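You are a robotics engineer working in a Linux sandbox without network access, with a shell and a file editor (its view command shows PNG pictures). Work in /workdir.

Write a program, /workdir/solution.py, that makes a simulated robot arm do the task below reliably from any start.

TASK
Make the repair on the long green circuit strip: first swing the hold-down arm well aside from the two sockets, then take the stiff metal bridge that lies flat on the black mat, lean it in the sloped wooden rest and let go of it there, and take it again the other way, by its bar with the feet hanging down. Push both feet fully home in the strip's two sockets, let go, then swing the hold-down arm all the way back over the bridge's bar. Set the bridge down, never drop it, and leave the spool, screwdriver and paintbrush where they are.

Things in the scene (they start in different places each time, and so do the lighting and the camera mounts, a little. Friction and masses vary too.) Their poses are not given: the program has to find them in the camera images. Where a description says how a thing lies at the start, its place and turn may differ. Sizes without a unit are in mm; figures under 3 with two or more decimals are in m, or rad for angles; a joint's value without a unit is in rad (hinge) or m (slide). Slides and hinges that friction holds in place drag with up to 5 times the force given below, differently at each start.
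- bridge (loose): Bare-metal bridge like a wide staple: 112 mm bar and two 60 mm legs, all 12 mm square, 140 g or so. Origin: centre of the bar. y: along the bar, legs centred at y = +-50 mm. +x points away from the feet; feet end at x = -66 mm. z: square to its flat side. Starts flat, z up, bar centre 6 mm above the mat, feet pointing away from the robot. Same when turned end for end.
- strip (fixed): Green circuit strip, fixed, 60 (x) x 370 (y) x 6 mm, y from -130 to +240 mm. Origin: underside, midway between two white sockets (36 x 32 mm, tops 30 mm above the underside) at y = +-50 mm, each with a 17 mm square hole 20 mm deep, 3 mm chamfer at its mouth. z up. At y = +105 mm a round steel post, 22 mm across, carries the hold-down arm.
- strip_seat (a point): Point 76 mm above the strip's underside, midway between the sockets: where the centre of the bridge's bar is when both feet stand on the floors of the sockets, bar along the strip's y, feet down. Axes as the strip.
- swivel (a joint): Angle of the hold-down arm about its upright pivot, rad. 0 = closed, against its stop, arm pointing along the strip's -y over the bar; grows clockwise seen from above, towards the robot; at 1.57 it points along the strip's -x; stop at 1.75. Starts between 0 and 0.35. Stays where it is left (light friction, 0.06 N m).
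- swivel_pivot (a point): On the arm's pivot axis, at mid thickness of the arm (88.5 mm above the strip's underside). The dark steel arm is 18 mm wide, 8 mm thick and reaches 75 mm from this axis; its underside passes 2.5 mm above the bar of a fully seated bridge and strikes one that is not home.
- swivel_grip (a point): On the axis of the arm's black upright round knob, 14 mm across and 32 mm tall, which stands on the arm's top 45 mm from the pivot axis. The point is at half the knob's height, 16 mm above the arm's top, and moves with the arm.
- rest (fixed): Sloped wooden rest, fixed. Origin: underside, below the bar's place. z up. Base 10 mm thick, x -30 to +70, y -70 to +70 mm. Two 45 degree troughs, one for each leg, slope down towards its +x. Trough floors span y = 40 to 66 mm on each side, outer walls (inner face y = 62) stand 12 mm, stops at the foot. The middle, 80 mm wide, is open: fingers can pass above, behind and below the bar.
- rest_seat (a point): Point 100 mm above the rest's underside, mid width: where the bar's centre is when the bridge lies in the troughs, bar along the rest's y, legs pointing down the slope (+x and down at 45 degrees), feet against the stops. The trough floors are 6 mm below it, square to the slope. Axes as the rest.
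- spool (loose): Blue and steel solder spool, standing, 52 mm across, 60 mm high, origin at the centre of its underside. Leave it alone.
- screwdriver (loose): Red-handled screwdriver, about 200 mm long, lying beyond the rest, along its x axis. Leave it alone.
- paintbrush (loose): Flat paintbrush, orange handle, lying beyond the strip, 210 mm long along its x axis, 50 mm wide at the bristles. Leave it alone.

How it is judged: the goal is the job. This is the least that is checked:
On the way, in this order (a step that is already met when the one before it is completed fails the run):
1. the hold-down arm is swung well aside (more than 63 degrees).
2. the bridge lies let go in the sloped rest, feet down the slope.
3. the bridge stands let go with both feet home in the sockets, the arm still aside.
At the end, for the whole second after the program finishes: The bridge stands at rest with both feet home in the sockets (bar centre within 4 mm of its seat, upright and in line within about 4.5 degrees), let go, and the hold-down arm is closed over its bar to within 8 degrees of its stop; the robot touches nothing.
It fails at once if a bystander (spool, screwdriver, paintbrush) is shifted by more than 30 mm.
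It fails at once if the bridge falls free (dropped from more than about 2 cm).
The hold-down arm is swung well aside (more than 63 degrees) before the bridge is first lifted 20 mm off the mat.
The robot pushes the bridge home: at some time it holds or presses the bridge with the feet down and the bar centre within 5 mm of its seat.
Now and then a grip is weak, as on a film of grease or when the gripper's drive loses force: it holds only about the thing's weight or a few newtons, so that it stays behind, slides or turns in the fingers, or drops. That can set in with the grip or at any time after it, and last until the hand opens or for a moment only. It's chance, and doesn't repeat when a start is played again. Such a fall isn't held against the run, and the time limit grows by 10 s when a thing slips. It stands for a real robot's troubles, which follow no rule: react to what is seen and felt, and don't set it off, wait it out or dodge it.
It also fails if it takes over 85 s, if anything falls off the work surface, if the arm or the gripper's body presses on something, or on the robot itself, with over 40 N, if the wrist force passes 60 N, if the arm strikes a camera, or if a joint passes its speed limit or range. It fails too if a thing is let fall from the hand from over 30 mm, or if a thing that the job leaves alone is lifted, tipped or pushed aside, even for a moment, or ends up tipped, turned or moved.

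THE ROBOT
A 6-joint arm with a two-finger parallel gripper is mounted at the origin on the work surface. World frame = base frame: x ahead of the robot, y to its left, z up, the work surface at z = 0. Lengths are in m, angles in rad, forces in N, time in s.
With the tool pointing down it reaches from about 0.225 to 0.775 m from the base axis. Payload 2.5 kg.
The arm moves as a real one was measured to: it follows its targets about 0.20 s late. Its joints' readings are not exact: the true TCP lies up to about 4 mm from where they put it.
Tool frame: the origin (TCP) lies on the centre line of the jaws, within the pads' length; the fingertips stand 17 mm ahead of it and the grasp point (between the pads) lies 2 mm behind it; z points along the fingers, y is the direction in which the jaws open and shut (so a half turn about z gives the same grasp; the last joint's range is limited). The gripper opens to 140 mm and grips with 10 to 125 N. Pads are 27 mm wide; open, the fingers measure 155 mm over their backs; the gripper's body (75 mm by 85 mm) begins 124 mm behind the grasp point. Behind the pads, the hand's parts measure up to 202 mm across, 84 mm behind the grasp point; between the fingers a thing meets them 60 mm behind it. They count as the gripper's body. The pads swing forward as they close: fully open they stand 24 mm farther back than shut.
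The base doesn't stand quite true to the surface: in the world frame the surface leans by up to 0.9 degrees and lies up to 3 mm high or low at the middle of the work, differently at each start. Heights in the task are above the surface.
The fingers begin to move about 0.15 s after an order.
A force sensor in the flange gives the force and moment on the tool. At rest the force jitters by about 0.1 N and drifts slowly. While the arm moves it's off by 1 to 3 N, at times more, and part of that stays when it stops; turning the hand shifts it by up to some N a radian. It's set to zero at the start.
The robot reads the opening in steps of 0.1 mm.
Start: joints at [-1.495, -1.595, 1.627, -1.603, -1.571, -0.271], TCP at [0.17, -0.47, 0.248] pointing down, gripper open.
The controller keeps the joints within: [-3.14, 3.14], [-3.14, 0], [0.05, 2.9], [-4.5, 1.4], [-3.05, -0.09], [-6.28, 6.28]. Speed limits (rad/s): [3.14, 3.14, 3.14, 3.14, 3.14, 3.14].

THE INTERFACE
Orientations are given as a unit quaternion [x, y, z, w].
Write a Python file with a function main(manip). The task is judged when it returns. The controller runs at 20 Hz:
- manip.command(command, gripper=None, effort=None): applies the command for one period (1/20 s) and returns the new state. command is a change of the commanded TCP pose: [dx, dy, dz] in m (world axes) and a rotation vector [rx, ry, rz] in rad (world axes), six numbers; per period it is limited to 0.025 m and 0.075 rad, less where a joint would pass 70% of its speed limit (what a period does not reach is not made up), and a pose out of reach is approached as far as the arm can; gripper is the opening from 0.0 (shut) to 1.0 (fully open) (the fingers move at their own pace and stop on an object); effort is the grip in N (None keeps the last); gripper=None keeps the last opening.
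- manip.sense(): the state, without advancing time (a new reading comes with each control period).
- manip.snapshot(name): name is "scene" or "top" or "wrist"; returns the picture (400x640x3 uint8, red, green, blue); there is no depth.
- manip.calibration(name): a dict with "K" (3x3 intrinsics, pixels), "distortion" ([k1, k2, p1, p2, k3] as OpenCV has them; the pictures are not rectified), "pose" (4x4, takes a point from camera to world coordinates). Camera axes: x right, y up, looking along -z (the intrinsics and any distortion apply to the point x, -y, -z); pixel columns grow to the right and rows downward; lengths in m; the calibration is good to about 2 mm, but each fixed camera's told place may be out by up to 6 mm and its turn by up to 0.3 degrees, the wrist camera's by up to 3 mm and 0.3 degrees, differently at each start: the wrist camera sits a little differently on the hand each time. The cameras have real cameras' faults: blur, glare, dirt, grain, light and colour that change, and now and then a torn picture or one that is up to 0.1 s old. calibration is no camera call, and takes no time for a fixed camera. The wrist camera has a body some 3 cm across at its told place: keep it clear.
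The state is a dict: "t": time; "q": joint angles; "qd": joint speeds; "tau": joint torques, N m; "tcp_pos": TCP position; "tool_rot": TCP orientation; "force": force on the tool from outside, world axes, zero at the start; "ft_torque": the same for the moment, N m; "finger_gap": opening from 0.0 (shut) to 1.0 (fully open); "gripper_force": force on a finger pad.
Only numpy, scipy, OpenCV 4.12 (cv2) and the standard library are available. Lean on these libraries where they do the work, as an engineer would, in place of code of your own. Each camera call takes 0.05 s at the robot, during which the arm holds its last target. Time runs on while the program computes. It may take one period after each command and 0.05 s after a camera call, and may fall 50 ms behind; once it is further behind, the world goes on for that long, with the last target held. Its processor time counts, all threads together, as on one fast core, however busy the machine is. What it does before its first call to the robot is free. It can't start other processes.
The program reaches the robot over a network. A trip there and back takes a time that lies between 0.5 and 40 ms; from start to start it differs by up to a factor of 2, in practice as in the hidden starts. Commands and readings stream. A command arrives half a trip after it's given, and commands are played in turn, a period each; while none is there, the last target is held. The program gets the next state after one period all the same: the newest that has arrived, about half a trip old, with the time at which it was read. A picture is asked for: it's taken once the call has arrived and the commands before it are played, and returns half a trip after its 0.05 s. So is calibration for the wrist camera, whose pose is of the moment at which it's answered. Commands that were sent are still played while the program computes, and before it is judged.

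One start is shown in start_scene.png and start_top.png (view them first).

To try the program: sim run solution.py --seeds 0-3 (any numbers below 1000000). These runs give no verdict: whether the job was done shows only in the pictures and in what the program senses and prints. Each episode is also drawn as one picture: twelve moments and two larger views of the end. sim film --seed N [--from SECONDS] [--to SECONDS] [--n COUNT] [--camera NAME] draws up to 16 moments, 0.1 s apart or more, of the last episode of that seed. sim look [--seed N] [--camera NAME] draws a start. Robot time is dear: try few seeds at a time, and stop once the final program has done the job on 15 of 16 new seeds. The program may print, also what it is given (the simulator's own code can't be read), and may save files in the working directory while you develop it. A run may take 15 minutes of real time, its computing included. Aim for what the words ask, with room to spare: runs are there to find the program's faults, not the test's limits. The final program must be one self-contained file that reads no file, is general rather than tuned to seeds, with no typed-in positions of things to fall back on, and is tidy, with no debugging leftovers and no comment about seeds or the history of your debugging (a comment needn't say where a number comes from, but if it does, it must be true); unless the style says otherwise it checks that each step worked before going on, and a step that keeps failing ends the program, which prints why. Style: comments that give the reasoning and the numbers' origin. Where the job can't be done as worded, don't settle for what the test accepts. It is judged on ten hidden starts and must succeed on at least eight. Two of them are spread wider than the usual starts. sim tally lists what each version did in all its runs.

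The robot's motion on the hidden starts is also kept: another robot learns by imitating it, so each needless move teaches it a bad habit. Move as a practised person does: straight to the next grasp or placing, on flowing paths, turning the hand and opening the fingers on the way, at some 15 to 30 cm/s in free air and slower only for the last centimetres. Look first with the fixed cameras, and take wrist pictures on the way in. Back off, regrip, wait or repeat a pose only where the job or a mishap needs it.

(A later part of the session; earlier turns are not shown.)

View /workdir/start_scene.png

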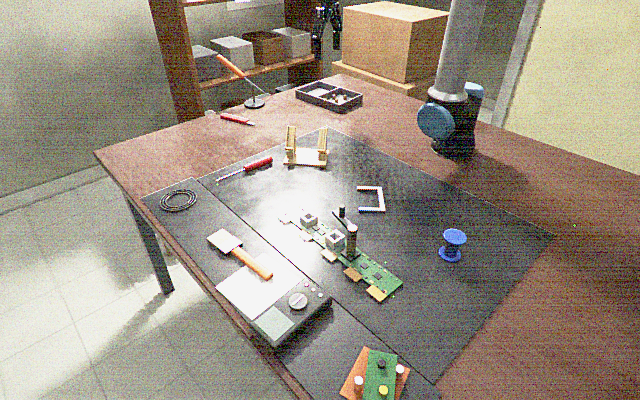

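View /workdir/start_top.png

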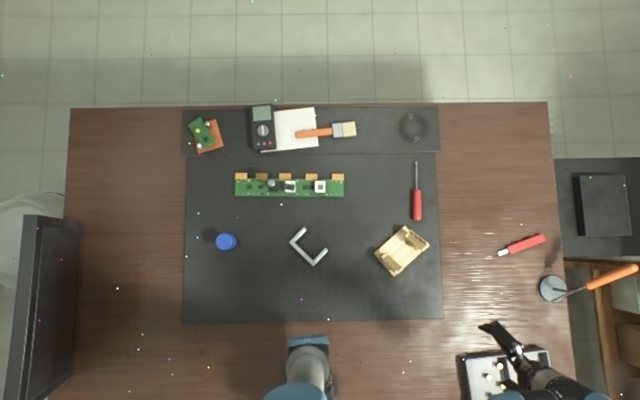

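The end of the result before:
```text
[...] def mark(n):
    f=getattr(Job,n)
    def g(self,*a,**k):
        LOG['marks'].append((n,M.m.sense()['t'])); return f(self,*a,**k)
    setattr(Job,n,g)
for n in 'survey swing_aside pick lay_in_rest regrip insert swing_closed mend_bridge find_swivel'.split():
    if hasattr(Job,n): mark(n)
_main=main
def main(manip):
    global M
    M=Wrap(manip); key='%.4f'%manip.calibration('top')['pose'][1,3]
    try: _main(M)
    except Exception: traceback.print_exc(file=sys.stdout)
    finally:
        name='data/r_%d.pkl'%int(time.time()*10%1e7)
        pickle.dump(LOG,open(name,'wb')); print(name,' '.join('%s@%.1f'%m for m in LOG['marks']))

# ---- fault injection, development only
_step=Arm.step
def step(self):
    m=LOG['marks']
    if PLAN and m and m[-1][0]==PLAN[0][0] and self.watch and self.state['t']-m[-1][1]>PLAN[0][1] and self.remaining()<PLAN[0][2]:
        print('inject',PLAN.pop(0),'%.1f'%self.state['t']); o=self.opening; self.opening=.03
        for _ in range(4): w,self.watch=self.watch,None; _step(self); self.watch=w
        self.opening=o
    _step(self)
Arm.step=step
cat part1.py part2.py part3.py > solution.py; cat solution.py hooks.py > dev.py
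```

```bash
cd /workdir && sim tally; ls -t data | head -8; cat an.py; cat off.py
```

```text
version 1, probe.py: 2 runs, on seeds 0-1; peak wrist force 0 N, highest fall 0 mm, largest shift of a thing to be left alone 0 mm
version 2, explore.py: 1 runs, on seeds 1; peak wrist force 60 N, highest fall 0 mm, largest shift of a thing to be left alone 0 mm
version 3, explore.py: 1 runs, on seeds 1; peak wrist force 8 N, highest fall 0 mm, largest shift of a thing to be left alone 0 mm
version 4, dev.py: 1 runs, on seeds 1; peak wrist force 8 N, highest fall 0 mm, largest shift of a thing to be left alone 0 mm
version 5, dev.py: 1 runs, on seeds 1; peak wrist force 23 N, highest fall 0 mm, largest shift of a thing to be left alone 0 mm
version 6, dev.py: 3 runs, on seeds 2-4; peak wrist force 31 N, highest fall 1 mm, largest shift of a thing to be left alone 0 mm
version 7, dev.py: 5 runs, on seeds 4-8; peak wrist force 28 N, highest fall 0 mm, largest shift of a thing to be left alone 0 mm
version 8, dev2.py: 1 runs, on seeds 9; peak wrist force 37 N, highest fall 54 mm, largest shift of a thing to be left alone 0 mm
version 9, dev2.py: 2 runs, on seeds 10-11; peak wrist force 65 N, highest fall 50 mm, largest shift of a thing to be left alone 0 mm
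version 10, dev2.py: 2 runs, on seeds 12-13; peak wrist force 30 N, highest fall 59 mm, largest shift of a thing to be left alone 0 mm
The program as it stands hasn't run.
r_2155104.pkl
r_2155072.pkl
r_2154548.pkl
r_2154419.pkl
r_2153891.pkl
r_2151468.pkl
r_2151153.pkl
r_2151059.pkl
from solution import *
import solution as S
from dbg import *
import pickle,sys,glob,os
np.set_printoptions(precision=1,suppress=True,linewidth=220,sign=' ',floatmode='fixed')
f=sys.argv[1] if len(sys.argv)>1 and sys.argv[1]!='-' else max(glob.glob('data/r_*'),key=os.path.getmtime)
D=pickle.load(open(f,'rb')); mode=sys.argv[2] if len(sys.argv)>2 else 'f'
print(f,D['marks'])
if 'f' in mode:
    ims=[]
    for x in D['fits']:
        p,C,su=x['res']
        print('%5.2f %-6s %-10s'%(x['t'],x['name'],x['by'][:10]),'pos',p[:3,3]*1e3,'d',difference(p,x['prior'])*1e3,'sd',np.sqrt(np.diag(C))[:3]*1e3,'su %.2f'%su,'v',x['vel'][:3]*1e3)
        if x['by']in('find','<listcomp>') and 'a' not in mode: continue
        v=View(x['raw'],{'K':x['K'],'distortion':x['dist']},x['pose'],x['blk'])
        if x['name']=='HAND':
            sh=OPEN_PADS
        else: sh=getattr(S,x['name'])
        im=overlay(v,[(sh,p)],f=2,size=(260 if x['name']=='HAND' else 260,260))[:,60:460].copy() if x['name']!='HAND' else cv2.resize(overlay(v,[(sh,p)],f=2,size=(300,390)),(400,520))
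        cv2.putText(im,'%.1f %s %.2f'%(x['t'],x['name'],su),(3,16),0,.55,(0,255,255),1); ims.append(im)
    sheet(ims[:20],5)
    if len(ims)>20: sheet(ims[20:40],5,'m2.png')
if 's' in mode:
    a,b=float(sys.argv[3]),float(sys.argv[4]);pr=None
    for s,c,g,e in D['steps']:
        if a<=s['t']<=b and pr: print('%.2f'%s['t'],s['tcp_pos']*1e3,'v %3.0f'%(np.linalg.norm(s['tcp_pos']-pr['tcp_pos'])/(s['t']-pr['t']+1e-9)*1e3),'F',s['force'],'M',s['ft_torque']*100,'gap %.1f/%.0f'%(s['finger_gap']*140,g*140),'gf %.1f'%s['gripper_force'])
        pr=s
if 'p' in mode:
    st=[s for s,*_ in D['steps']];t=np.array([s['t'] for s in st]);P=np.array([s['tcp_pos'] for s in st]);R=Rotation.from_quat([s['tool_rot'] for s in st])
    dt=np.maximum(np.diff(t),1e-3);v=np.linalg.norm(np.diff(P,axis=0),axis=1)/dt;w=(R[1:]*R[:-1].inv()).magnitude()/dt
    F=np.array([s['force'] for s in st]);W=1800;im=np.full((1000,W,3),255,np.uint8);X=lambda t_:t_/t[-1]*(W-20)
    def pl(tt,y,y0,k,c): cv2.polylines(im,[np.c_[X(tt),y0-y*k].astype(np.int32)],False,c,1,cv2.LINE_AA);cv2.line(im,(0,y0),(W,y0),(180,)*3)
    for k in range(int(t[-1])+1): cv2.line(im,(int(X(k)),0),(int(X(k)),1000),(230,)*3);cv2.putText(im,str(k),(int(X(k)),12),0,.4,(0,0,0))
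    pl(t[1:],v,330,1000,(0,0,0));pl(t[1:],w,330,150,(200,100,0));pl(t,P[:,2],590,1000,(0,0,0))
    for k,c in enumerate([(0,0,255),(0,160,0),(255,0,0)]): pl(t,F[:,k],730,4,c)
    pl(t,np.array([s['finger_gap']*140 for s in st]),990,2,(0,0,0));pl(t,np.array([s['gripper_force'] for s in st]),990,3,(0,0,255))
    cv2.imwrite('p.png',im)
# offline: ideal arm with lag + IK, no vision; checks joint speeds, ranges, clearance over wide layouts
import sys
from solution import *
import solution as S
from multiprocessing import Pool
np.set_printoptions(precision=2,suppress=True,linewidth=200)
d_=[.1625,0,0,.1333,.0997,.0996+.2268];a_=[0,-.425,-.3922,0,0,0];al=[np.pi/2,0,0,np.pi/2,-np.pi/2,0]
def fk(q):
    T=frame(rotvec=(0,0,np.pi));O=[];Z=[]
    for i in range(6):
        O.append(T[:3,3]);Z.append(T[:3,2])
        c,s,ca,sa=np.cos(q[i]),np.sin(q[i]),np.cos(al[i]),np.sin(al[i])
        T=T@np.array([[c,-s*ca,s*sa,a_[i]*c],[s,c*ca,-c*sa,a_[i]*s],[0,sa,ca,d_[i]],[0,0,0,1]])
    O,Z=np.array(O),np.array(Z)
    return T@frame(rotvec=(0,0,-np.pi/2)),np.vstack([np.cross(Z,T[:3,3]-O).T,Z.T])
q0=np.array([-1.4953,-1.5945,1.6272,-1.6035,-1.5708,-.2713])
class M:
    def __init__(s):
        s.q=q0.copy();s.cmd=fk(q0)[0];s.qa=q0.copy();s.hist=[q0.copy()]*3;s.t=0;s.g=1;s.Q=[];s.job=None;s.cl={};s.stage='';s.err=0
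    def sense(s):
        T=fk(s.qa)[0];return dict(t=s.t,tcp_pos=T[:3,3],tool_rot=Rotation.from_matrix(T[:3,:3]).as_quat(),force=np.zeros(3),finger_gap=s.g,gripper_force=30*(s.g<.1))
    def calibration(s,n): return dict(pose=np.eye(4))
    def command(s,c,gripper,effort):
        s.cmd=nudged(s.cmd,c)
        for _ in range(3):
            T,J=fk(s.q);e=difference(s.cmd,T);s.q=s.q+np.linalg.solve(J.T@J+1e-6*np.eye(6),J.T@e)
        s.err=max(s.err,np.abs(e).max())
        s.Q.append(s.q);s.hist.append(s.q);s.qa=s.qa+.39*(s.hist[-3]-s.qa);s.t+=.05;s.g=max(gripper,.0125/.14)
        j=s.job;T=fk(s.qa)[0]
        if j.held: pts=apply(T,np.vstack([SHUT_HAND,apply(j.held.pose,BRIDGE.points)]))
        else: pts=apply(T,OPEN_HAND if s.g<.3 else hand_points(.05))
        v=np.linalg.norm(T[:3,3]-getattr(s,'pp',T[:3,3]))/.05;s.pp=T[:3,3]
        if v>.1 or s.stage in('pick','regrip'):
            s.cl[s.stage]=min(s.cl.get(s.stage,1),clearance(j.fixtures() if s.stage!='regrip' else np.array(j.rest.boxes()),pts).min()) if (s.stage!='pick' or j.arm.remaining()<.06 or v>.1) else s.cl.get(s.stage,1)
        if s.stage=='insert' and j.held:
            f=apply(np.linalg.inv(j.strip.pose)@T@j.held.pose,[(-.066,.05,0),(-.066,-.05,0)])
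            if f[:,2].min()<.031 and np.abs(f[:,0]).max()<.03 and abs(f[:,1].sum())<.05: s.mouth=max(getattr(s,'mouth',0),np.abs(f[:,:2]-[(0,.05*np.sign(f[0,1])),(0,.05*np.sign(f[1,1]))]).max())
        return s.sense()
def one(seed):
    r=np.random.default_rng(seed);U=r.uniform
    while 1:
        st=frame((U(.57,.75),U(-.13,.22),0),UP*np.radians(U(-20,20)));x,y=U(.35,.66),U(-.40,-.11)
        re=frame((x,y,0),UP*(np.arctan2(y,x)+np.radians(U(60,140))));br=frame((U(.37,.61),U(-.15,.22),.006),UP*np.radians(U(115,245)))
        sb=st@STRIP.boxes;p=apply(br,BRIDGE.points)
        if clearance(sb,p).min()>.03 and apply(np.linalg.inv(st),p)[:,0].max()<0+1*(apply(np.linalg.inv(st),p)[:,1].max()<-.13) and clearance(re@REST.boxes,p).min()>.04 and clearance(sb,apply(re,REST.points)).min()>.03 and np.hypot(x,y)<.74 and np.hypot(*st[:2,3])<.76 and np.linalg.norm(st[:3,3]+.06*st[:3,1])<.77: break
    m=M();j=Job(m);m.job=j
    j.strip,j.rest,j.bridge=(Estimate(a,b,np.eye(6)) for a,b in((STRIP,st),(REST,re),(BRIDGE,br)));j.spool=frame((.4,.4,0))
    j.look=lambda:None;j.see_fixture=j.see_swivel=lambda *a:True;j.see_held=j.see_home=lambda v:True;Estimate.update=lambda *a:True
    try:
        for n in('swing_aside','pick','lay_in_rest','regrip','insert','swing_closed'): m.stage=n;getattr(j,n)()
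    except Exception as e: return seed,repr(e),m.stage,coordinates(re)[:3]
    Q=np.array(m.Q);return seed,np.abs(np.diff(Q,axis=0)).max(0)/.05,Q.min(0),Q.max(0),np.array([m.cl.get(k,1)*1e3 for k in('swing_aside','pick','lay_in_rest','regrip','insert','swing_closed')]),m.t,m.mouth*1e3,apply(np.linalg.inv(st),br[:3,3]),np.r_[re[:2,3],np.degrees(np.arctan2(re[1,0],re[0,0]))]
S.print=lambda *a:0
qq=q0+np.array([[0]*6,[.3,.2,-.4,.1,.3,.5]]);print(joint_angles(np.array([coordinates(fk(q)[0]) for q in qq]))-qq)
with Pool(4) as p: R=p.map(one,range(160))
for r in R:
    if len(r)==4 or r[1].max()>2.05 or r[4].min()<4: print(*r[:2],*r[4:],*r[2:4] if len(r)==4 else '')
R=[r for r in R if len(r)>4]
print('speed',np.max([r[1] for r in R],0),'min',np.min([r[2] for r in R],0),'max',np.max([r[3] for r in R],0),'clear',np.percentile([r[4] for r in R],[0,5,50],axis=0),'mouth',np.max([r[6] for r in R]),'t',np.mean([r[5] for r in R]))
```

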